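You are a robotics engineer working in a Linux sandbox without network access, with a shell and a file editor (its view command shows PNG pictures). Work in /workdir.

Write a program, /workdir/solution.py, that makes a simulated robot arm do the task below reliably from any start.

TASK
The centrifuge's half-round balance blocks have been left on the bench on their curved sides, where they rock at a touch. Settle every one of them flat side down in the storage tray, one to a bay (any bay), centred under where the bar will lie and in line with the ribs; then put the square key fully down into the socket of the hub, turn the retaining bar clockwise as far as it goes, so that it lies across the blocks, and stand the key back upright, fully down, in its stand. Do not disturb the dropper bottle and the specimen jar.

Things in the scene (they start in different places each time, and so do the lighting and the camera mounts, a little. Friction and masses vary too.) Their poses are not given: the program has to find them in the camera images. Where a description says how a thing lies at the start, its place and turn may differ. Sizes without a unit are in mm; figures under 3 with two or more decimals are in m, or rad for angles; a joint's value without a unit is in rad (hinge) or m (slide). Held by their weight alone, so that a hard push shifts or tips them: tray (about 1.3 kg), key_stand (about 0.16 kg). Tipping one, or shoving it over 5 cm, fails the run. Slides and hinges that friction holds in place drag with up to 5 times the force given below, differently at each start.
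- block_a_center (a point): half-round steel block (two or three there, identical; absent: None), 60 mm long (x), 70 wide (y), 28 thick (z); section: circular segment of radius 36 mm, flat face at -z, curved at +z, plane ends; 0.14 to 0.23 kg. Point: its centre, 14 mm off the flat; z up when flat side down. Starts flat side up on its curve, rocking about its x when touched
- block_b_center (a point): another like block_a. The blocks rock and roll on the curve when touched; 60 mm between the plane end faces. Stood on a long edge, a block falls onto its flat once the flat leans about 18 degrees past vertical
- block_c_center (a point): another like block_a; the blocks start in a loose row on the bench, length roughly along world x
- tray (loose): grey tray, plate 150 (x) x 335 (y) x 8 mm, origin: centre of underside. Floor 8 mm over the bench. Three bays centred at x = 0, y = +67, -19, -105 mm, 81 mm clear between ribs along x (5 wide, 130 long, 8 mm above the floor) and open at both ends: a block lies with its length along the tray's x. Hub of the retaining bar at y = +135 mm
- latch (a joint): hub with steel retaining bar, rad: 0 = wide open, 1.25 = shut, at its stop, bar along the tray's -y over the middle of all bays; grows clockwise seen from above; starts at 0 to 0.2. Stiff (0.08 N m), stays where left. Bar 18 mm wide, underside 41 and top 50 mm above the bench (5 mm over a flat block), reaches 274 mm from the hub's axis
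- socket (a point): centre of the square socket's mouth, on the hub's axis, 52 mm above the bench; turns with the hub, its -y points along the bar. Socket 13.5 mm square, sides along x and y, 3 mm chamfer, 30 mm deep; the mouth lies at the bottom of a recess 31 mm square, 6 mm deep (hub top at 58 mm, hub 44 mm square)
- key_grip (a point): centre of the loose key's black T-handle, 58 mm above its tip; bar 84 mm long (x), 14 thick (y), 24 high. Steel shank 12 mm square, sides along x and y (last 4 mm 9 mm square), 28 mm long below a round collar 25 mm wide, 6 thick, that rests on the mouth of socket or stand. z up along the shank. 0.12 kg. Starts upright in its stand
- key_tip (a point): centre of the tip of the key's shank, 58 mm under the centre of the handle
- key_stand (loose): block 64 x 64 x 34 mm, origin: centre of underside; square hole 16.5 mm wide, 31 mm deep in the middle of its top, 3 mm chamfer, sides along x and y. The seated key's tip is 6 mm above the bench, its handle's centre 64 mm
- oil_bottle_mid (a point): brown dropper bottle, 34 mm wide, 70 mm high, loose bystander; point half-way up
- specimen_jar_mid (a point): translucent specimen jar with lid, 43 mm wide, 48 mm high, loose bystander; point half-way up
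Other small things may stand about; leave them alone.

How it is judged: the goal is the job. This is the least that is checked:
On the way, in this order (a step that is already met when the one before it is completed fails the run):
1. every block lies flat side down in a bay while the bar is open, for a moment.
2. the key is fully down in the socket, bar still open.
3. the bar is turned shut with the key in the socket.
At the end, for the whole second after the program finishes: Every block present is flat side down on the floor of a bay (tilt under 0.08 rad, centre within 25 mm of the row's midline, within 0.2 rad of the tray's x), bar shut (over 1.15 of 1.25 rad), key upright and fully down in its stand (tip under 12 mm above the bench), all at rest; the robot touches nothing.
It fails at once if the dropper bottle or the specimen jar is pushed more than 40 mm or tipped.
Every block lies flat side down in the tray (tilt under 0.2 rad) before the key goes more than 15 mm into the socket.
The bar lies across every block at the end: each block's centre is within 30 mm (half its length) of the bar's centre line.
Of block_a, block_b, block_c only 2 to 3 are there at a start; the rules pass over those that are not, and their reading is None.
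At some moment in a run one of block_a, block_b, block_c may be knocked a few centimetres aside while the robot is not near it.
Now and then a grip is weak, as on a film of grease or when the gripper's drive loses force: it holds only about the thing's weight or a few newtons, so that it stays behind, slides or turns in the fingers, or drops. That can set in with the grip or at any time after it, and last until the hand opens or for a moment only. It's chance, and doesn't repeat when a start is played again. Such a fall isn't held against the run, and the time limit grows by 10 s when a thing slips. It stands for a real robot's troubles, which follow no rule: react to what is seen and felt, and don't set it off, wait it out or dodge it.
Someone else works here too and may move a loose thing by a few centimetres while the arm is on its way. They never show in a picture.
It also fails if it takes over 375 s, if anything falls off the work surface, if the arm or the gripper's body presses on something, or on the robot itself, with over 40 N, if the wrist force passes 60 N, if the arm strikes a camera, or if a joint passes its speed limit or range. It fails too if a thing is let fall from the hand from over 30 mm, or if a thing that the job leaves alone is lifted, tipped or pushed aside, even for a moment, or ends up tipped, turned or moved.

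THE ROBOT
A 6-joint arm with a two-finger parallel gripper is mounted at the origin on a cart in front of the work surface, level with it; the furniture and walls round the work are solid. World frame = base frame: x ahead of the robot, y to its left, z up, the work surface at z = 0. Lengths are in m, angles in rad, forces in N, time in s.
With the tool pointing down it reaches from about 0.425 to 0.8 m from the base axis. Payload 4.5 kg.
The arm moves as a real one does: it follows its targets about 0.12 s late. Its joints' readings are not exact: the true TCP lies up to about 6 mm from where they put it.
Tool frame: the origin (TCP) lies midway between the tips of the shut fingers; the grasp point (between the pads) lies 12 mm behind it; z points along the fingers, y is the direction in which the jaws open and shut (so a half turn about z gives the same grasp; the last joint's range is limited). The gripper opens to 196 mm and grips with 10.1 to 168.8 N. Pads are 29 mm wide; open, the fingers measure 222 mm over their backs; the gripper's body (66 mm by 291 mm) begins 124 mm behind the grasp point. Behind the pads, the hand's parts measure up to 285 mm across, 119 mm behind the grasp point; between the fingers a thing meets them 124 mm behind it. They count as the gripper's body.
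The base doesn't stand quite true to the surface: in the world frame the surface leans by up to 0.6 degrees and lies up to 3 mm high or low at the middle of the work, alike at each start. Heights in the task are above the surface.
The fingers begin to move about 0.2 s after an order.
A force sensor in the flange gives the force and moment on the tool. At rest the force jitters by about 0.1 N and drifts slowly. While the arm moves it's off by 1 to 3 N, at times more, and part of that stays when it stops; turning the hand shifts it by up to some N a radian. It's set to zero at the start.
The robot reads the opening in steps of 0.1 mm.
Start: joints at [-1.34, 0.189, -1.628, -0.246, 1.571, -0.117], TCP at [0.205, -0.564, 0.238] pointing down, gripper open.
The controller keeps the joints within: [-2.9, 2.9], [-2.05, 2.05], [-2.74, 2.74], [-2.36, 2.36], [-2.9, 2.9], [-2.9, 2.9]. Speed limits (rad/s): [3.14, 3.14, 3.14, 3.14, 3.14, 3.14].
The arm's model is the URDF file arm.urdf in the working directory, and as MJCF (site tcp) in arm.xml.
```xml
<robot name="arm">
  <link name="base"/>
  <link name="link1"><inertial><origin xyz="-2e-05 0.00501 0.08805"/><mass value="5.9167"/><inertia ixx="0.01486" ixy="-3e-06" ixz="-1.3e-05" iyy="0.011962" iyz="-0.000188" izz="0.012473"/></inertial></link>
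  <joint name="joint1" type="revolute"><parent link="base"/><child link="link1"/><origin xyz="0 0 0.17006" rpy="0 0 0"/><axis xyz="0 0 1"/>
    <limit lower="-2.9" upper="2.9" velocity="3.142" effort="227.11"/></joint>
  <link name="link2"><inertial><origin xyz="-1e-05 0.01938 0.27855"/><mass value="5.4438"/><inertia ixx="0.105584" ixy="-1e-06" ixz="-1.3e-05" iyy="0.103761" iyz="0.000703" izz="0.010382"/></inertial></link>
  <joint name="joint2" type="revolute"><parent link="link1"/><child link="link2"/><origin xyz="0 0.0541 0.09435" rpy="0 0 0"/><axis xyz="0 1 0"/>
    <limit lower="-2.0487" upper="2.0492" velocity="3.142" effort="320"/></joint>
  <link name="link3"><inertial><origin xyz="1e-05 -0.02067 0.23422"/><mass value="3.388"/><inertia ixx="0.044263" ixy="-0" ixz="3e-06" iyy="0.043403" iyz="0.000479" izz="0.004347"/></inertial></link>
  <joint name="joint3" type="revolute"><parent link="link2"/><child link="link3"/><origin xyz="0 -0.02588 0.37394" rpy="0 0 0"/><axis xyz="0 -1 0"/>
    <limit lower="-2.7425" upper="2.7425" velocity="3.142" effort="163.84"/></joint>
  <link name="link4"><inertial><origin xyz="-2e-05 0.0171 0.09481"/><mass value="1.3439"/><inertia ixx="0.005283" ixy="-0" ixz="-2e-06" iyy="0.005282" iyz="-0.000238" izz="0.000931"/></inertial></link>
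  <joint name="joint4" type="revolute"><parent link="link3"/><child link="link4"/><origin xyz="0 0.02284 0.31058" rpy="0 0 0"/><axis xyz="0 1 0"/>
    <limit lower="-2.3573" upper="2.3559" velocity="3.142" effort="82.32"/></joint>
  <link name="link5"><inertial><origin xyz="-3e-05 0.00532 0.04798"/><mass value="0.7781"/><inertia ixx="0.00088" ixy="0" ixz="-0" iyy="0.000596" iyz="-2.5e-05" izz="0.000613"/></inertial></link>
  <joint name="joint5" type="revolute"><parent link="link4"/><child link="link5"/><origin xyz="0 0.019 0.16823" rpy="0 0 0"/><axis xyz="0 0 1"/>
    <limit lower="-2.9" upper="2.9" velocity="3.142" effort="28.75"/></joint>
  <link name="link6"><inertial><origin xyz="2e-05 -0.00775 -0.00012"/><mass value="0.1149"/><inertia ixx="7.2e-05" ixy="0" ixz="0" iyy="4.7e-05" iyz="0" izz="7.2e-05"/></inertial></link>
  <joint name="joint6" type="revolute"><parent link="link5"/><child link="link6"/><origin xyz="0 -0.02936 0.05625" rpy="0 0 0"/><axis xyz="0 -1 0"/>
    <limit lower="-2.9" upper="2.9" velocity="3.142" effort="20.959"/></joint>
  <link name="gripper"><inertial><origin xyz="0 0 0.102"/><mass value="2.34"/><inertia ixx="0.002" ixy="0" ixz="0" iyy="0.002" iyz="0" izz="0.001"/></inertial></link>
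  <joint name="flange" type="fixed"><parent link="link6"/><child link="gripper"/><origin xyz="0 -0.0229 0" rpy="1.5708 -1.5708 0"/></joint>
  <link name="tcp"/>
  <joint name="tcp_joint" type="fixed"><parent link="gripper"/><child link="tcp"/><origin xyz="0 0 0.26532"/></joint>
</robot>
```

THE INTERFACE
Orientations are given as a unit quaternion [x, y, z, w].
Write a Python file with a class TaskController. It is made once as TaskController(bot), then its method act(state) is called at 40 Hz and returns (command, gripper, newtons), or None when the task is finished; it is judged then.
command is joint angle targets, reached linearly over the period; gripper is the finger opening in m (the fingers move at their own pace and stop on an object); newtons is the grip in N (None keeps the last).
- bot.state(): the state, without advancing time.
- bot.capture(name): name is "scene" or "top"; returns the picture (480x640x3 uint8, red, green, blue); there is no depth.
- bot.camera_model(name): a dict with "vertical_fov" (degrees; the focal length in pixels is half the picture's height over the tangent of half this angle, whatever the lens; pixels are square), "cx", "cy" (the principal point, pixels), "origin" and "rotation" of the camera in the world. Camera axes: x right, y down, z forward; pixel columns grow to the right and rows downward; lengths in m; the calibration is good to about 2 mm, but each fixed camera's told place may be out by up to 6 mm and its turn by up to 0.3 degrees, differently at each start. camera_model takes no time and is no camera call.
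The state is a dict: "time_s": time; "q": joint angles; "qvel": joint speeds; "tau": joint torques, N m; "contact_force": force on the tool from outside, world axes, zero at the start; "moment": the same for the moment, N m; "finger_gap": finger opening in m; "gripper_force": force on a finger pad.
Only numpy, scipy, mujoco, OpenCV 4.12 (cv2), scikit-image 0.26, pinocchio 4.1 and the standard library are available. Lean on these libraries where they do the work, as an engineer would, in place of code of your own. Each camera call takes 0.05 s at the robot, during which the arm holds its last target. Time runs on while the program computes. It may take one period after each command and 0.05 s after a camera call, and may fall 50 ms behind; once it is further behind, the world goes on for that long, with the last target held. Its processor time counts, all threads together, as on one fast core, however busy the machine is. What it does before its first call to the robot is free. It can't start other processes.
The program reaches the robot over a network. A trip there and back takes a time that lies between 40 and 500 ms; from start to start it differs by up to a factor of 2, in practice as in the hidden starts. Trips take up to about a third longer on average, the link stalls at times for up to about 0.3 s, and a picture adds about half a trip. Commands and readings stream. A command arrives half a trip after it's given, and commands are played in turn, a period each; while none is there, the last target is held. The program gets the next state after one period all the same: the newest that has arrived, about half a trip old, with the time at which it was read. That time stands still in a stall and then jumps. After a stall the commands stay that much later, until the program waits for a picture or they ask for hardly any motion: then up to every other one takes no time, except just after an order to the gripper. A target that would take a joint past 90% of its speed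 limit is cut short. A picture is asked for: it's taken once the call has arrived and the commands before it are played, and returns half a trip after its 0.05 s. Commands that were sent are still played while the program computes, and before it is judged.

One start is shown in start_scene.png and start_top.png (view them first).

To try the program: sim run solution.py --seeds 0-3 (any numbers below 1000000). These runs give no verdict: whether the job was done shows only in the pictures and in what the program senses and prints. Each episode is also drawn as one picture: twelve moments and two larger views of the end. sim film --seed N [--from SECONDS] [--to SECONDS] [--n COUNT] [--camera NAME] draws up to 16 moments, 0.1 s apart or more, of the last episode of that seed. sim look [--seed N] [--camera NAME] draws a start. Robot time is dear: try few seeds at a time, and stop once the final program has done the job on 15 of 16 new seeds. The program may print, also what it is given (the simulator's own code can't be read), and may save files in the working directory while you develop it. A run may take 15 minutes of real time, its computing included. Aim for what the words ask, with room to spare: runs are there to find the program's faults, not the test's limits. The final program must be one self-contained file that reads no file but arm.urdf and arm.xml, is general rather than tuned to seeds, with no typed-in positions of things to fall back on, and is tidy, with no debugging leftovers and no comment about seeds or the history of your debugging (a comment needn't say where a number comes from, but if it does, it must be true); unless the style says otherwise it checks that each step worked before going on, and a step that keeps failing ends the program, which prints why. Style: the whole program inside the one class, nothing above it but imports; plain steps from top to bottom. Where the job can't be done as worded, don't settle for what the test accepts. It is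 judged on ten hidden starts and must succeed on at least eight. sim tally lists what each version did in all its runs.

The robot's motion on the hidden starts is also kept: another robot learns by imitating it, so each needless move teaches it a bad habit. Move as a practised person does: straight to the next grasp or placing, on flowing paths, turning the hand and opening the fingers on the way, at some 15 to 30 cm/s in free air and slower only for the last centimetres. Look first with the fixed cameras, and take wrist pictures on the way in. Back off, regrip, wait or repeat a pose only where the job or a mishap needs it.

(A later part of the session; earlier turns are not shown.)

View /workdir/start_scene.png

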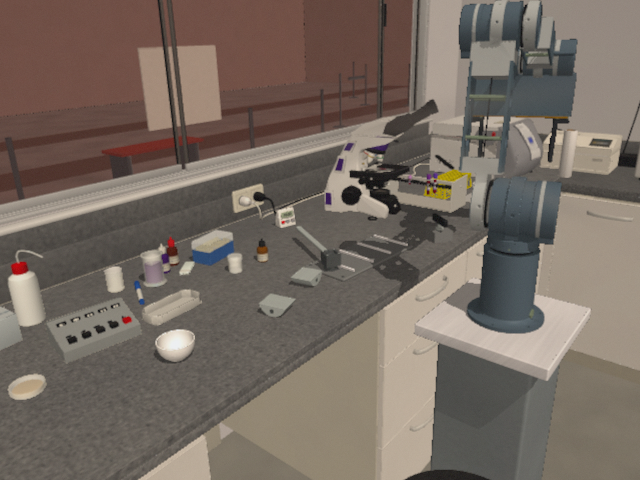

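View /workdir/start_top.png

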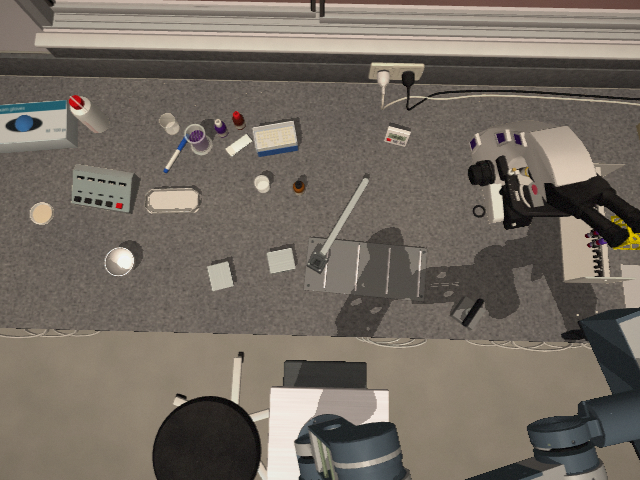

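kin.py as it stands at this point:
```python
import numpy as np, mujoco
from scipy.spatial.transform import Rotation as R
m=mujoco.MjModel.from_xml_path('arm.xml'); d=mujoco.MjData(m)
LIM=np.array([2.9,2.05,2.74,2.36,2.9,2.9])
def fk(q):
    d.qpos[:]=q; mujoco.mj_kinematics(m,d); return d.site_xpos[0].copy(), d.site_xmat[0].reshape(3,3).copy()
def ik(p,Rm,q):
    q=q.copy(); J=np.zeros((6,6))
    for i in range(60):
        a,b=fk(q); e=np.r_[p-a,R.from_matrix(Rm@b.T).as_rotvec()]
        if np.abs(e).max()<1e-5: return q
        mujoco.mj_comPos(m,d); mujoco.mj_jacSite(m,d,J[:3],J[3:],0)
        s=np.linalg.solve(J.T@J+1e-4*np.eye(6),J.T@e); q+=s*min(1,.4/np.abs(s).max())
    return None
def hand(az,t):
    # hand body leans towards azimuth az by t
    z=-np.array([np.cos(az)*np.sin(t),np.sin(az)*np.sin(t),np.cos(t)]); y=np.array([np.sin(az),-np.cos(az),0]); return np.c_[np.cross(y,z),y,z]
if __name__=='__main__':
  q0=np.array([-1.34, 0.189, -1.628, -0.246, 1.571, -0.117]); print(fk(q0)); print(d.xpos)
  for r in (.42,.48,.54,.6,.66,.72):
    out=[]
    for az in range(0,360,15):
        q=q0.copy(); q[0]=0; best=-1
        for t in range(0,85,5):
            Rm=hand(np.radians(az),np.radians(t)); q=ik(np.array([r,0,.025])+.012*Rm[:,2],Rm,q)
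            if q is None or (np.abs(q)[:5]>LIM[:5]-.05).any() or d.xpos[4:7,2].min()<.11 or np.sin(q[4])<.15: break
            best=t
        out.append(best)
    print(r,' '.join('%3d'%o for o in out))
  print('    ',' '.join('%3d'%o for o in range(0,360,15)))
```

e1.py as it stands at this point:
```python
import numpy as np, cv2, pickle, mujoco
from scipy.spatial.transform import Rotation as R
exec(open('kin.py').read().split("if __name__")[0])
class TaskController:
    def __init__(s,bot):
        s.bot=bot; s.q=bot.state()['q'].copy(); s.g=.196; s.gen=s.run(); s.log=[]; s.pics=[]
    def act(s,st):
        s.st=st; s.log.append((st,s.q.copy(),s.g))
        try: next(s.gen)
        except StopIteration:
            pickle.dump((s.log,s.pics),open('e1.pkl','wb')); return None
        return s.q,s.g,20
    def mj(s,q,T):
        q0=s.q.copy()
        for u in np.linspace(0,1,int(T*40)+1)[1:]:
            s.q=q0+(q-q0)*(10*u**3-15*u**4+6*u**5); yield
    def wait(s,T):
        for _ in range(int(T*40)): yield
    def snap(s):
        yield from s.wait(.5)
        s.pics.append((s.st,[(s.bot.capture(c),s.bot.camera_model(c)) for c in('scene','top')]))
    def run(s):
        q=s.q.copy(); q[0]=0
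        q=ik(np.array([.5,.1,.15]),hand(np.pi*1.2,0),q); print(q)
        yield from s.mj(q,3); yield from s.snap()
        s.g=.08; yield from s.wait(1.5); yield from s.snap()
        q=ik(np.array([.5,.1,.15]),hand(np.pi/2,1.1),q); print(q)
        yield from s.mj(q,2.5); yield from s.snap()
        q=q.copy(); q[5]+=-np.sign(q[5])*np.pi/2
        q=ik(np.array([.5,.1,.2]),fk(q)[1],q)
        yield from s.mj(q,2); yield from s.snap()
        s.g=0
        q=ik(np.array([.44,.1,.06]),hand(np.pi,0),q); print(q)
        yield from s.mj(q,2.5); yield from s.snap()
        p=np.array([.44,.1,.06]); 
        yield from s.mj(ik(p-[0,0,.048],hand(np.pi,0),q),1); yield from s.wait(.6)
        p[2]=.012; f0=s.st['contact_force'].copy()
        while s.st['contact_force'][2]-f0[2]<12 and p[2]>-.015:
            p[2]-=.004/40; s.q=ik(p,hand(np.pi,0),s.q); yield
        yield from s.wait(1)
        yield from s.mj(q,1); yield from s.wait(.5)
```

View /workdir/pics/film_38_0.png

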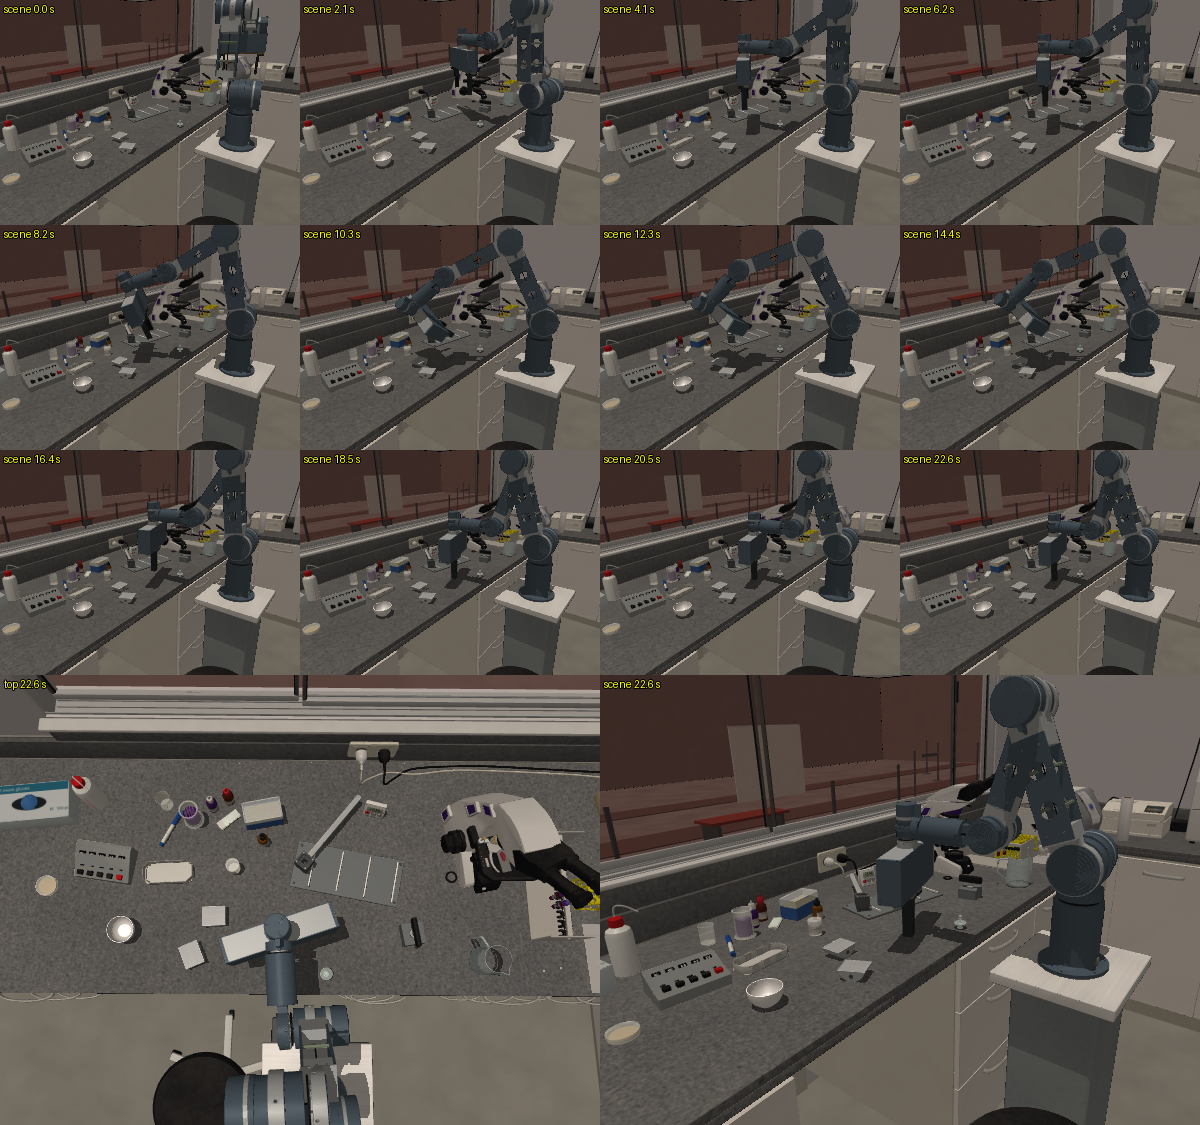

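```bash
cd /workdir; python3 - <<'E'
s=open('e1.py').read()
s=s.replace("s.st=st; s.log.append((st,s.q.copy(),s.g))","s.st=st; pickle.dump((st,s.q.copy(),s.g),s.f); s.f.flush()").replace("s.log=[];","s.log=[]; s.f=open('e1.log','wb');")
s=s[:s.index("    def run(s)")]+'''    def run(s):
        q=s.q.copy(); q[0]=0
        H=hand(np.pi*1.5,0)
        q=ik(np.array([.46,.1,.08]),H,q); print(q)
        yield from s.mj(q,3); yield from s.snap()
        s.g=.08; yield from s.wait(1.5); yield from s.snap()
        s.g=0.0; yield from s.wait(1.5)
        p=np.array([.46,.1,.008]); 
        yield from s.mj(ik(p,H,q),1.5); yield from s.wait(.6)
        f0=s.st['contact_force'].copy()
        while s.st['contact_force'][2]-f0[2]<2 and p[2]>-.015:
            p[2]-=.0015/40; s.q=ik(p,H,s.q); yield
        yield from s.wait(2)
        for i in range(60):
            p[2]+=.001/40; s.q=ik(p,H,s.q); yield
        yield from s.mj(q,1); yield from s.wait(.5)
        s.g=.1
        q=ik(np.array([.5,.1,.12]),hand(np.pi*1.5,-1.1),q); print(q)
        yield from s.mj(q,2); yield from s.snap()
        q=ik(np.array([.5,.1,.12]),hand(np.pi*1.5,1.1),q); print(q)
        yield from s.mj(q,2.5); yield from s.snap()
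'''
open('e1.py','w').write(s)
E
sim run e1.py --seeds 0
cat > rd.py <<'E'
import pickle
def rd(f):
    L=[];f=open(f,'rb')
    while 1:
        try: L.append(pickle.load(f))
        except Exception: return L
E
python3 - <<'E'
from rd import *; from kin import *
import cv2
np.set_printoptions(precision=2,suppress=True,linewidth=200)
L=rd('e1.log')
for i,(st,q,g) in enumerate(L):
    if i%6==0 or (3<st['contact_force'][2] and i%2==0 and i<600): print(i,'%.3f'%st['time_s'],fk(q)[0]*1e3,fk(st['q'])[0]*1e3,st['contact_force'],st['moment'],g,'%.4f %.1f'%(st['finger_gap'],st['gripper_force']))
_,P=pickle.load(open('e1.pkl','rb'))
cv2.imwrite('o0.png',np.vstack([np.hstack([p[1][0][0],p[1][1][0]]) for p in P])[...,::-1])
E
```

View /workdir/o0.png

```text
seed 0: stopped at 26.40 s: the force at the wrist passed 60 N (26.4 s)
  peaks (forces smoothed over 0.04 s; joint_speed as a share of its limit): {'wrist_N': 62.06, 'joint_speed': 0.4}
  printed:
    [ 0.06467722  0.11246486 -2.33344473 -0.87510931  1.57079663  1.63546985]
    [ 0.54223253  0.56439712 -1.53445478  0.26423683  0.70228064  2.49622659]
    [-0.4828728   0.34221611 -1.93381271  0.03433344  2.48047984  0.7132458 ]
seed 0 drawn, picture: /workdir/pics/film_39_0.png
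1 run
0 0.000 [ 204.42 -563.64  237.71] [ 204.42 -563.64  237.71] [0. 0. 0.] [-0. -0.  0.] 0.196 0.1964 0.0
6 0.075 [ 205.31 -563.22  237.5 ] [ 204.42 -563.64  237.71] [-0.04  0.04 -0.21] [ 0. -0.  0.] 0.196 0.1964 0.0
12 0.208 [ 211.02 -560.51  236.15] [ 204.42 -563.64  237.71] [-0.01 -0.    0.11] [-0.    0.    0.01] 0.196 0.1964 0.0
18 0.367 [ 224.8  -553.63  232.85] [ 205.56 -562.82  237.14] [-1.12 -0.11  0.22] [-0.04  0.08  0.01] 0.196 0.1960 0.0
24 0.508 [ 248.14 -540.81  227.15] [ 209.83 -560.9   235.96] [-1.69 -0.33 -0.04] [-0.07  0.13 -0.  ] 0.196 0.1960 0.0
30 0.675 [ 280.83 -520.22  218.9 ] [ 223.   -554.45  232.64] [-2.74 -0.36  0.69] [-0.08  0.14 -0.01] 0.196 0.1960 0.0
36 0.808 [ 320.91 -490.07  208.24] [ 242.14 -544.22  228.22] [-2.44 -1.48  0.12] [-0.09  0.13 -0.01] 0.196 0.1960 0.0
42 0.958 [ 365.02 -449.09  195.53] [ 272.44 -525.79  220.68] [-2.37 -2.08  0.2 ] [-0.11  0.09  0.01] 0.196 0.1960 0.0
48 1.125 [ 408.83 -397.12  181.32] [ 315.32 -494.62  209.42] [-0.75 -0.62  0.2 ] [-0.14  0.06 -0.01] 0.196 0.1960 0.0
54 1.267 [ 447.85 -335.49  166.25] [ 356.4  -457.86  197.78] [-0.45 -1.13 -0.12] [-0.16  0.01 -0.01] 0.196 0.1960 0.0
60 1.417 [ 478.3  -267.18  151.05] [ 400.43 -408.22  183.9 ] [ 0.11 -1.49 -1.5 ] [-0.15 -0.06 -0.  ] 0.196 0.1960 0.0
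66 1.567 [ 497.96 -196.34  136.39] [ 440.58 -348.57  169.03] [ 0.55 -1.3   0.14] [-0.11 -0.12  0.  ] 0.196 0.1960 0.0
72 1.700 [ 506.55 -127.56  122.88] [ 469.79 -289.24  155.54] [ 2.21 -0.98 -0.25] [-0.08 -0.15 -0.  ] 0.196 0.1960 0.0
78 1.875 [505.67 -64.98 110.97] [ 495.68 -207.16  138.32] [ 3.06 -0.89  0.17] [ 0.01 -0.17 -0.  ] 0.196 0.1960 0.0
84 2.017 [498.21 -11.63 100.98] [ 505.57 -141.73  125.37] [ 2.85 -0.54  0.23] [ 0.04 -0.17  0.  ] 0.196 0.1960 0.0
90 2.167 [487.54  30.85  93.05] [506.47 -77.76 113.13] [ 1.72  0.02 -0.91] [ 0.06 -0.14 -0.01] 0.196 0.1960 0.0
96 2.333 [476.76  62.12  87.18] [499.14 -16.94 101.7 ] [3.14 2.2  0.  ] [ 0.08 -0.12 -0.01] 0.196 0.1960 0.0
102 2.467 [468.11  82.87  83.26] [489.91  22.27  94.37] [ 2.42  0.69 -0.05] [ 0.1  -0.08 -0.  ] 0.196 0.1960 0.0
108 2.625 [462.68  94.54  81.04] [478.39  57.39  87.78] [ 2.55 -0.67 -0.26] [ 0.08 -0.06  0.  ] 0.196 0.1960 0.0
114 2.775 [460.37  99.26  80.14] [469.32  79.74  83.57] [ 2.88  0.18 -1.58] [ 0.06 -0.05 -0.01] 0.196 0.1960 0.0
120 2.925 [460. 100.  80.] [463.44  92.74  81.2 ] [ 3.34 -0.6  -0.39] [ 0.03 -0.06 -0.01] 0.196 0.1960 0.0
126 3.075 [460. 100.  80.] [460.75  98.44  80.24] [ 2.8  -0.42 -0.06] [ 0.01 -0.06 -0.01] 0.196 0.1960 0.0
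132 3.225 [460. 100.  80.] [460.12  99.8   80.04] [ 2.95 -1.57 -0.09] [-0.04 -0.08 -0.01] 0.196 0.1960 0.0
138 3.383 [460. 100.  80.] [460.07  99.91  80.03] [ 2.68 -1.38 -0.35] [-0.06 -0.1   0.  ] 0.196 0.1960 0.0
144 4.100 [460. 100.  80.] [460. 100.  80.] [ 2.6  -1.59 -0.08] [-0.05 -0.07 -0.  ] 0.08 0.1960 0.0
150 4.258 [460. 100.  80.] [460. 100.  80.] [ 2.99 -1.51 -0.21] [-0.07 -0.09 -0.01] 0.08 0.1960 0.0
156 4.400 [460. 100.  80.] [460. 100.  80.] [ 2.46 -1.24  0.21] [-0.07 -0.08 -0.01] 0.08 0.1935 0.0
162 4.567 [460. 100.  80.] [460. 100.  80.] [ 2.77 -1.44 -0.09] [-0.04 -0.09 -0.  ] 0.08 0.1611 0.0
168 4.708 [460. 100.  80.] [460. 100.  80.] [ 2.68 -1.37 -0.08] [-0.05 -0.07 -0.01] 0.08 0.1298 0.0
174 4.858 [460. 100.  80.] [460. 100.  80.] [ 2.5  -1.29 -0.34] [-0.06 -0.08 -0.01] 0.08 0.0965 0.0
180 5.008 [460. 100.  80.] [460. 100.  80.] [ 2.75 -1.42 -0.12] [-0.05 -0.07 -0.01] 0.08 0.0808 0.0
186 5.142 [460. 100.  80.] [460. 100.  80.] [ 2.68 -1.27 -0.16] [-0.04 -0.1  -0.  ] 0.08 0.0800 0.0
192 5.300 [460. 100.  80.] [460. 100.  80.] [ 2.87 -1.09 -0.33] [-0.06 -0.1  -0.01] 0.08 0.0800 0.0
198 5.450 [460. 100.  80.] [460. 100.  80.] [ 2.66 -1.23  0.06] [-0.06 -0.08 -0.01] 0.08 0.0800 0.0
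204 5.600 [460. 100.  80.] [460. 100.  80.] [ 2.46 -1.83 -0.29] [-0.06 -0.07 -0.01] 0.08 0.0800 0.0
210 5.758 [460. 100.  80.] [460. 100.  80.] [ 2.84 -1.37 -0.19] [-0.04 -0.08 -0.  ] 0.08 0.0800 0.0
216 5.917 [460. 100.  80.] [460. 100.  80.] [ 3.02 -1.19 -0.11] [-0.06 -0.08 -0.01] 0.08 0.0800 0.0
222 6.650 [460. 100.  80.] [460. 100.  80.] [ 2.57 -1.43 -0.36] [-0.05 -0.08 -0.  ] 0.0 0.0800 0.0
228 6.800 [460. 100.  80.] [460. 100.  80.] [ 2.77 -1.23  0.3 ] [-0.05 -0.09 -0.02] 0.0 0.0800 0.0
234 6.933 [460. 100.  80.] [460. 100.  80.] [ 2.8  -1.34  0.13] [-0.05 -0.09 -0.01] 0.0 0.0800 0.0
240 7.092 [460. 100.  80.] [460. 100.  80.] [ 2.43 -1.15 -0.33] [-0.05 -0.09 -0.01] 0.0 0.0578 0.0
246 7.225 [460. 100.  80.] [460. 100.  80.] [ 2.58 -1.32 -0.02] [-0.06 -0.07 -0.01] 0.0 0.0285 0.0
252 7.400 [460. 100.  80.] [460. 100.  80.] [ 2.77 -1.47  0.04] [-0.07 -0.08 -0.01] 0.0 0.0015 0.0
258 7.533 [460. 100.  80.] [460. 100.  80.] [ 2.64 -1.26 -0.11] [-0.05 -0.08 -0.01] 0.0 0.0004 0.0
264 7.692 [460. 100.  80.] [460. 100.  80.] [ 3.2  -1.01 -0.1 ] [-0.05 -0.08 -0.01] 0.0 0.0004 0.0
270 7.842 [460. 100.  80.] [460. 100.  80.] [ 2.85 -1.37 -0.02] [-0.05 -0.09 -0.01] 0.0 0.0004 0.0
276 7.975 [460. 100.  80.] [460. 100.  80.] [ 2.53 -1.41 -0.2 ] [-0.06 -0.09 -0.01] 0.0 0.0004 0.0
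282 8.150 [460.   100.    79.97] [460. 100.  80.] [ 2.8  -0.97  0.08] [-0.06 -0.1  -0.  ] 0.0 0.0004 0.0
288 8.292 [460.21 100.01  78.56] [460. 100.  80.] [ 2.73 -1.11 -0.26] [-0.06 -0.09  0.  ] 0.0 0.0004 0.0
294 8.450 [460.88 100.06  73.49] [460.15 100.01  80.1 ] [ 2.6  -1.04  0.25] [-0.05 -0.07 -0.02] 0.0 0.0004 0.0
300 8.583 [461.84 100.12  64.31] [460.74 100.05  78.86] [ 2.58 -0.71  0.23] [-0.05 -0.09 -0.  ] 0.0 0.0004 0.0
306 8.758 [462.57 100.17  52.03] [461.27 100.08  72.9 ] [ 3.45 -0.38  0.98] [-0.03 -0.09 -0.  ] 0.0 0.0004 0.0
312 8.900 [462.67 100.17  38.56] [462.01 100.13  63.9 ] [ 2.24 -1.4   0.33] [-0.04 -0.08 -0.02] 0.0 0.0004 0.0
318 9.050 [462.07 100.13  26.05] [462.61 100.17  51.64] [ 1.68 -1.72  0.63] [-0.04 -0.07 -0.01] 0.0 0.0004 0.0
324 9.208 [461.13 100.07  16.32] [462.59 100.17  37.57] [ 1.67 -1.94 -0.41] [-0.05 -0.09 -0.01] 0.0 0.0004 0.0
330 9.358 [460.36 100.02  10.41] [461.89 100.12  25.32] [ 2.77 -0.19 -0.03] [-0.04 -0.11  0.01] 0.0 0.0004 0.0
336 9.450 [460.03 100.     8.18] [461.29 100.08  19.15] [ 2.48 -0.81  0.31] [-0.04 -0.08 -0.  ] 0.0 0.0004 0.0
342 9.642 [460. 100.   8.] [460.31 100.02  10.83] [ 3.21 -1.61  0.13] [-0.04 -0.07 -0.01] 0.0 0.0004 0.0
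348 9.800 [460. 100.   8.] [460.08 100.01   8.49] [ 2.45 -0.85  0.05] [-0.05 -0.09 -0.01] 0.0 0.0004 0.0
354 9.933 [460. 100.   8.] [460.08 100.     8.13] [ 2.15 -0.98  0.35] [-0.05 -0.08 -0.01] 0.0 0.0004 0.0
360 10.100 [460. 100.   8.] [460.08 100.01   8.09] [ 2.39 -1.35  0.75] [-0.06 -0.09 -0.01] 0.0 0.0004 0.0
366 10.250 [460.   100.     7.93] [460.04 100.     8.05] [ 2.19 -1.17  0.98] [-0.04 -0.09  0.01] 0.0 0.0004 0.0
372 10.392 [460.  100.    7.7] [460.02 100.     8.03] [ 2.57 -1.04  0.08] [-0.05 -0.09 -0.  ] 0.0 0.0004 0.0
378 10.533 [460.   100.     7.48] [460.01 100.     7.91] [ 2.69 -1.02  0.53] [-0.04 -0.09 -0.02] 0.0 0.0004 0.0
384 10.692 [460.   100.     7.25] [460.   100.     7.68] [ 2.54 -1.    0.94] [-0.04 -0.08 -0.  ] 0.0 0.0004 0.0
390 10.850 [460.   100.     7.03] [460.   100.     7.44] [ 2.37 -1.03  0.47] [-0.05 -0.08 -0.01] 0.0 0.0004 0.0
396 11.000 [460.  100.    6.8] [460.   100.     7.22] [ 2.9  -0.93  0.27] [-0.03 -0.09 -0.  ] 0.0 0.0004 0.0
402 11.142 [460.   100.     6.58] [460.   100.     7.01] [ 1.94 -1.3   0.77] [-0.05 -0.09 -0.01] 0.0 0.0004 0.0
408 11.300 [460.   100.     6.35] [460.   100.     6.78] [ 2.38 -1.12  0.64] [-0.05 -0.09  0.01] 0.0 0.0004 0.0
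414 11.442 [460.   100.     6.13] [460.   100.     6.57] [ 2.34 -1.2   0.21] [-0.05 -0.08  0.02] 0.0 0.0004 0.0
420 11.592 [460.  100.    5.9] [460.   100.     6.34] [ 2.33 -0.83  0.81] [-0.03 -0.08  0.  ] 0.0 0.0004 0.0
426 11.750 [460.   100.     5.68] [460.   100.     6.11] [ 2.52 -1.34  0.5 ] [-0.04 -0.06 -0.01] 0.0 0.0004 0.0
432 11.883 [460.   100.     5.45] [460.   100.     5.91] [ 2.2  -1.09  0.3 ] [-0.05 -0.07 -0.01] 0.0 0.0004 0.0
438 12.050 [460.   100.     5.23] [460.   100.     5.66] [ 2.21 -0.93  0.21] [-0.05 -0.08 -0.01] 0.0 0.0004 0.0
444 12.167 [460. 100.   5.] [460.   100.     5.48] [ 2.45 -1.    0.25] [-0.04 -0.07  0.  ] 0.0 0.0004 0.0
450 12.350 [460.   100.     4.78] [460.   100.     5.21] [ 2.72 -0.9   0.21] [-0.03 -0.08  0.01] 0.0 0.0004 0.0
456 12.467 [460.   100.     4.55] [460.   100.     5.03] [ 2.36 -0.5   0.51] [-0.05 -0.09 -0.01] 0.0 0.0004 0.0
462 12.642 [460.   100.     4.33] [460.   100.     4.77] [ 2.54 -0.81  0.68] [-0.05 -0.09 -0.01] 0.0 0.0004 0.0
468 12.792 [460.  100.    4.1] [460.   100.     4.54] [ 2.65 -0.47  0.4 ] [-0.05 -0.1   0.01] 0.0 0.0004 0.0
474 12.950 [460.   100.     3.88] [460.   100.     4.31] [ 2.31 -0.84  0.27] [-0.03 -0.09 -0.01] 0.0 0.0004 0.0
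480 13.092 [460.   100.     3.65] [460.   100.     4.09] [ 2.55 -0.62  0.38] [-0.04 -0.1   0.  ] 0.0 0.0004 0.0
486 13.225 [460.   100.     3.43] [460.   100.     3.89] [ 2.34 -1.21  0.54] [-0.04 -0.1  -0.01] 0.0 0.0004 0.0
492 13.400 [460.  100.    3.2] [460.   100.     3.63] [ 2.35 -0.9   0.47] [-0.04 -0.08 -0.01] 0.0 0.0004 0.0
498 13.550 [460.   100.     2.98] [460.   100.     3.41] [ 2.36 -0.81  0.42] [-0.04 -0.08 -0.  ] 0.0 0.0004 0.0
504 13.700 [460.   100.     2.75] [460.   100.     3.18] [ 2.61 -0.88  0.39] [-0.04 -0.08 -0.01] 0.0 0.0004 0.0
510 13.858 [460.   100.     2.53] [460.   100.     2.94] [ 2.1  -1.14  0.32] [-0.04 -0.08 -0.01] 0.0 0.0004 0.0
516 13.983 [460.  100.    2.3] [460.   100.     2.76] [ 2.36 -0.86  0.79] [-0.04 -0.08 -0.  ] 0.0 0.0004 0.0
522 14.142 [460.   100.     2.08] [460.   100.     2.52] [ 2.5  -0.75  0.01] [-0.03 -0.07 -0.01] 0.0 0.0004 0.0
528 14.292 [460.   100.     1.85] [460.  100.    2.3] [ 2.42 -0.42  0.35] [-0.04 -0.08  0.  ] 0.0 0.0004 0.0
534 14.425 [460.   100.     1.63] [460.   100.     2.09] [ 2.33 -0.87  0.28] [-0.03 -0.08 -0.  ] 0.0 0.0004 0.0
540 14.600 [460.  100.    1.4] [460.   100.     1.83] [ 2.42 -0.46  0.71] [-0.05 -0.08 -0.02] 0.0 0.0004 0.0
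546 14.750 [460.   100.     1.18] [460.   100.     1.61] [ 2.11 -1.09  0.49] [-0.04 -0.07 -0.01] 0.0 0.0004 0.0
552 14.883 [460.   100.     0.95] [460.   100.     1.41] [ 2.09 -1.01  0.19] [-0.04 -0.08 -0.  ] 0.0 0.0004 0.0
558 15.058 [460.   100.     0.73] [460.   100.     1.14] [ 2.34 -0.34  0.31] [-0.04 -0.09 -0.  ] 0.0 0.0004 0.0
564 15.200 [460.  100.    0.5] [460.   100.     0.93] [ 1.99 -1.24  0.46] [-0.04 -0.06 -0.  ] 0.0 0.0004 0.0
570 15.350 [460.   100.     0.28] [460.   100.     0.72] [ 2.32 -1.29  0.67] [-0.04 -0.08  0.01] 0.0 0.0004 0.0
576 15.492 [460.   100.     0.05] [460.   100.     0.51] [ 2.28 -1.03  0.24] [-0.05 -0.09 -0.  ] 0.0 0.0004 0.0
582 15.650 [460.   100.    -0.17] [460.   100.     0.27] [ 2.66 -1.39  0.34] [-0.03 -0.07 -0.01] 0.0 0.0004 0.0
588 15.808 [460.  100.   -0.4] [460.   100.     0.03] [ 2.4  -1.4   0.41] [-0.03 -0.08  0.02] 0.0 0.0004 0.0
594 15.950 [460.   100.    -0.62] [460.   100.    -0.18] [ 2.49 -0.6   0.42] [-0.04 -0.07 -0.  ] 0.0 0.0004 0.0
600 16.100 [460.   100.    -0.85] [460.  100.   -0.4] [ 2.9  -0.71  0.72] [-0.04 -0.09  0.  ] 0.0 0.0004 0.0
606 16.242 [460.   100.    -1.07] [460.   100.    -0.62] [ 2.2  -1.    0.52] [-0.03 -0.08 -0.  ] 0.0 0.0004 0.0
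612 16.400 [460.  100.   -1.3] [460.   100.    -0.86] [ 1.98 -1.01  0.3 ] [-0.04 -0.07  0.  ] 0.0 0.0004 0.0
618 16.550 [460.   100.    -1.45] [460.02 100.    -0.93] [-4.63 -1.34 11.  ] [-0.23  1.88  0.02] 0.0 0.0004 5.3
624 16.700 [460.   100.    -1.45] [460.02 100.    -0.94] [-8.92 -2.87 17.78] [-0.53  3.18  0.01] 0.0 0.0004 8.7
630 16.850 [460.   100.    -1.45] [460.03 100.    -0.95] [-11.96  -2.88  22.32] [-0.63  4.03  0.01] 0.0 0.0004 11.0
636 16.983 [460.   100.    -1.45] [460.03 100.    -0.95] [-11.43  -2.97  22.58] [-0.64  4.03 -0.01] 0.0 0.0004 10.9
642 17.150 [460.   100.    -1.45] [460.03 100.    -0.95] [-12.24  -3.61  21.95] [-0.62  4.03  0.02] 0.0 0.0004 10.9
648 17.300 [460.   100.    -1.45] [460.03 100.01  -0.95] [-12.03  -3.53  22.12] [-0.64  4.03 -0.  ] 0.0 0.0004 10.9
654 17.417 [460.   100.    -1.45] [460.03 100.    -0.95] [-11.9   -3.3   21.86] [-0.63  4.05  0.01] 0.0 0.0004 10.9
660 17.600 [460.   100.    -1.45] [460.03 100.    -0.95] [-11.83  -3.54  22.  ] [-0.65  4.05  0.  ] 0.0 0.0004 10.9
666 17.750 [460.   100.    -1.45] [460.03 100.    -0.95] [-11.8   -3.2   21.99] [-0.63  4.03 -0.  ] 0.0 0.0004 10.9
672 17.900 [460.   100.    -1.45] [460.03 100.    -0.95] [-11.95  -3.11  22.35] [-0.64  4.04  0.  ] 0.0 0.0004 10.9
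678 18.050 [460.   100.    -1.45] [460.03 100.    -0.95] [-11.77  -3.28  22.19] [-0.65  4.05  0.  ] 0.0 0.0004 10.9
684 18.200 [460.   100.    -1.45] [460.03 100.    -0.95] [-11.83  -3.07  22.02] [-0.65  4.03  0.01] 0.0 0.0004 10.9
690 18.342 [460.   100.    -1.45] [460.03 100.    -0.95] [-11.75  -3.46  21.97] [-0.64  4.04  0.02] 0.0 0.0004 10.9
696 18.483 [460.   100.    -1.45] [460.03 100.    -0.95] [-11.98  -3.33  21.95] [-0.63  4.04  0.02] 0.0 0.0004 10.9
702 18.642 [460.  100.   -1.3] [460.03 100.    -0.95] [-12.24  -3.47  22.46] [-0.64  4.04  0.  ] 0.0 0.0004 10.9
708 18.792 [460.   100.    -1.15] [460.03 100.    -0.95] [-11.66  -3.47  22.05] [-0.62  4.03  0.  ] 0.0 0.0004 10.9
714 18.942 [460. 100.  -1.] [460.03 100.    -0.95] [-11.69  -3.64  22.39] [-0.63  4.03  0.01] 0.0 0.0004 10.9
720 19.100 [460.   100.    -0.85] [460.03 100.01  -0.95] [-11.56  -3.2   22.11] [-0.63  4.03  0.01] 0.0 0.0004 10.9
726 19.217 [460.  100.   -0.7] [460.03 100.    -0.95] [-10.7   -2.91  22.81] [-0.62  3.74  0.01] 0.0 0.0004 11.3
732 19.400 [460.   100.    -0.55] [460.01 100.01  -0.94] [-3.62 -2.75 14.81] [-0.4   1.58  0.  ] 0.0 0.0004 7.3
738 19.525 [460.  100.   -0.4] [460.01 100.    -0.93] [ 0.01 -2.33 10.06] [-0.31  0.7   0.  ] 0.0 0.0004 4.9
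744 19.700 [460.   100.    -0.25] [459.99 100.    -0.91] [ 3.99 -1.35  3.36] [-0.18 -0.48 -0.02] 0.0 0.0004 1.8
750 19.850 [460.  100.   -0.1] [459.72 100.    -0.91] [ 3.61 -0.79  1.51] [ 0.01 -0.49 -0.01] 0.0 0.0004 0.7
756 20.000 [460.   100.     0.05] [459.34  99.97  -0.87] [ 2.54 -0.67  0.23] [-0.04 -0.08  0.  ] 0.0 0.0004 0.0
762 20.142 [460.33 100.02   2.04] [459.5   99.98  -0.51] [ 2.28 -1.17  0.37] [-0.03 -0.08  0.  ] 0.0 0.0004 0.0
768 20.300 [461.78 100.12  12.4 ] [459.78 100.    -0.02] [ 2.32 -0.79  0.18] [-0.03 -0.07 -0.02] 0.0 0.0004 0.0
774 20.433 [463.21 100.21  31.44] [460.12 100.02   2.62] [ 2.48 -0.89 -1.11] [-0.04 -0.07 -0.01] 0.0 0.0004 0.0
780 20.600 [462.94 100.19  53.69] [461.78 100.13  15.02] [ 3.37 -1.05 -1.47] [-0.01 -0.08  0.  ] 0.0 0.0004 0.0
786 20.742 [461.27 100.08  71.36] [463.12 100.22  33.23] [ 1.23 -1.14 -2.15] [-0.05 -0.08  0.01] 0.0 0.0004 0.0
792 20.900 [460.12 100.01  79.28] [462.95 100.21  56.03] [ 2.61 -1.06 -0.94] [-0.03 -0.07 -0.01] 0.0 0.0004 0.0
798 21.042 [460. 100.  80.] [461.68 100.12  71.61] [ 1.71 -1.05  0.67] [-0.03 -0.07 -0.  ] 0.0 0.0004 0.0
804 21.192 [460. 100.  80.] [460.47 100.05  78.84] [ 2.79 -0.99  0.81] [-0.03 -0.07  0.  ] 0.0 0.0004 0.0
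810 21.342 [460. 100.  80.] [459.91 100.01  79.77] [ 2.47 -0.86 -0.18] [-0.02 -0.08  0.01] 0.0 0.0004 0.0
816 21.475 [460. 100.  80.] [459.84 100.01  79.78] [ 2.44 -0.53 -0.02] [-0.03 -0.08  0.  ] 0.0 0.0004 0.0
822 21.642 [459.88  99.79  79.52] [459.91 100.01  79.88] [ 2.42 -0.5  -0.41] [-0.03 -0.08 -0.01] 0.1 0.0004 0.0
828 21.767 [459.17  98.51  76.74] [459.95 100.01  79.93] [ 2.79 -0.27 -0.18] [-0.03 -0.07  0.  ] 0.1 0.0004 0.0
834 21.950 [457.57  95.57  71.15] [460.18  99.72  79.96] [ 2.22 -0.88  0.42] [-0.05 -0.07  0.01] 0.1 0.0126 0.0
840 22.108 [455.25  90.83  64.42] [459.18  98.01  76.36] [ 2.64 -1.61  0.43] [ 0.01 -0.12  0.01] 0.1 0.0464 0.0
846 22.150 [453.2   84.8   59.77] [458.74  97.31  74.87] [ 2.13 -0.95 -0.44] [ 0.06 -0.15  0.02] 0.1 0.0556 0.0
852 22.383 [453.27  78.87  60.31] [455.56  91.81  65.59] [ 3.29  0.45 -2.26] [ 0.46 -0.4   0.  ] 0.1 0.0981 0.0
858 22.533 [457.21  75.14  67.28] [455.38  90.33  64.19] [ 2.2  -2.2   0.22] [ 0.27 -0.32  0.03] 0.1 0.1000 0.0
864 22.700 [465.39  75.53  79.3 ] [453.37  84.36  60.04] [ 2.64 -1.45 -1.68] [ 0.68 -0.5   0.04] 0.1 0.1000 0.0
870 22.833 [476.15  80.34  93.18] [453.31  79.23  60.26] [ 3.64 -1.38 -3.77] [ 1.05 -0.59  0.03] 0.1 0.1000 0.0
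876 22.992 [486.7   87.72 105.56] [457.08  75.19  67.01] [ 0.83 -2.2  -5.41] [ 1.46 -0.62  0.05] 0.1 0.1000 0.0
882 23.150 [494.62  94.64 114.28] [465.48  75.55  79.4 ] [ 2.04 -2.84 -5.28] [ 1.87 -0.52  0.06] 0.1 0.1000 0.0
888 23.300 [498.84  98.8  118.78] [476.05  80.35  93.05] [ 2.23 -4.   -4.62] [ 2.17 -0.37  0.06] 0.1 0.1000 0.0
894 23.433 [499.97  99.97 119.97] [485.35  86.79 104.04] [ 2.16 -3.99 -4.72] [ 2.34 -0.21  0.04] 0.1 0.1000 0.0
900 23.608 [500.    99.99 119.99] [494.53  94.79 114.23] [ 2.57 -4.52 -6.38] [ 2.46 -0.06  0.03] 0.1 0.1000 0.0
906 23.733 [500.    99.99 119.99] [498.15  98.3  118.1 ] [ 1.96 -5.02 -5.61] [2.51 0.01 0.03] 0.1 0.1000 0.0
912 23.908 [500.    99.99 119.99] [499.81  99.83 119.83] [ 2.63 -5.51 -5.87] [2.5  0.05 0.03] 0.1 0.1000 0.0
918 24.842 [499.96  99.96 119.97] [499.99  99.99 119.99] [ 2.69 -5.1  -5.64] [2.5  0.04 0.04] 0.1 0.1000 0.0
924 24.983 [498.1   98.2  118.61] [499.99  99.99 119.99] [ 2.37 -5.27 -5.87] [2.49 0.04 0.03] 0.1 0.1000 0.0
930 25.133 [490.72  91.63 113.38] [499.99  99.99 119.99] [ 2.21 -4.8  -6.07] [2.5  0.05 0.03] 0.1 0.1000 0.0
936 25.258 [475.44  79.89 103.04] [498.06  98.45 118.38] [ 2.89 -5.11 -5.16] [ 2.48 -0.    0.06] 0.1 0.1000 0.0
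942 25.417 [451.64  66.16  88.04] [490.25  91.59 112.66] [ 2.4  -2.88 -5.47] [ 2.45 -0.14  0.07] 0.1 0.1000 0.0
948 25.575 [421.37  56.2   70.46] [474.22  79.28 101.95] [ 3.43 -4.6  -5.93] [ 2.38 -0.38  0.07] 0.1 0.1000 0.0
954 25.733 [390.11  55.76  53.61] [448.83  65.04  86.08] [-0.7  -2.95 -4.63] [ 2.2  -0.78  0.07] 0.1 0.1000 0.0
960 25.783 [365.93  67.14  41.28] [439.18  61.17  80.37] [ 1.54 -2.61 -5.89] [ 2.1  -0.88  0.06] 0.1 0.1000 0.0
966 26.042 [356.4   87.21  36.52] [393.45  54.4   55.23] [-0.16 -6.92 -5.75] [ 1.34 -1.45  0.13] 0.1 0.1000 0.0
972 26.150 [364.76 108.56  40.6 ] [387.43  56.27  52.  ] [ 2.14 -0.87 -4.79] [ 1.47 -1.59 -0.09] 0.1 0.1000 0.0
Traceback (most recent call last):
  File "<stdin>", line 7, in <module>
FileNotFoundError: [Errno 2] No such file or directory: 'e1.pkl'
```

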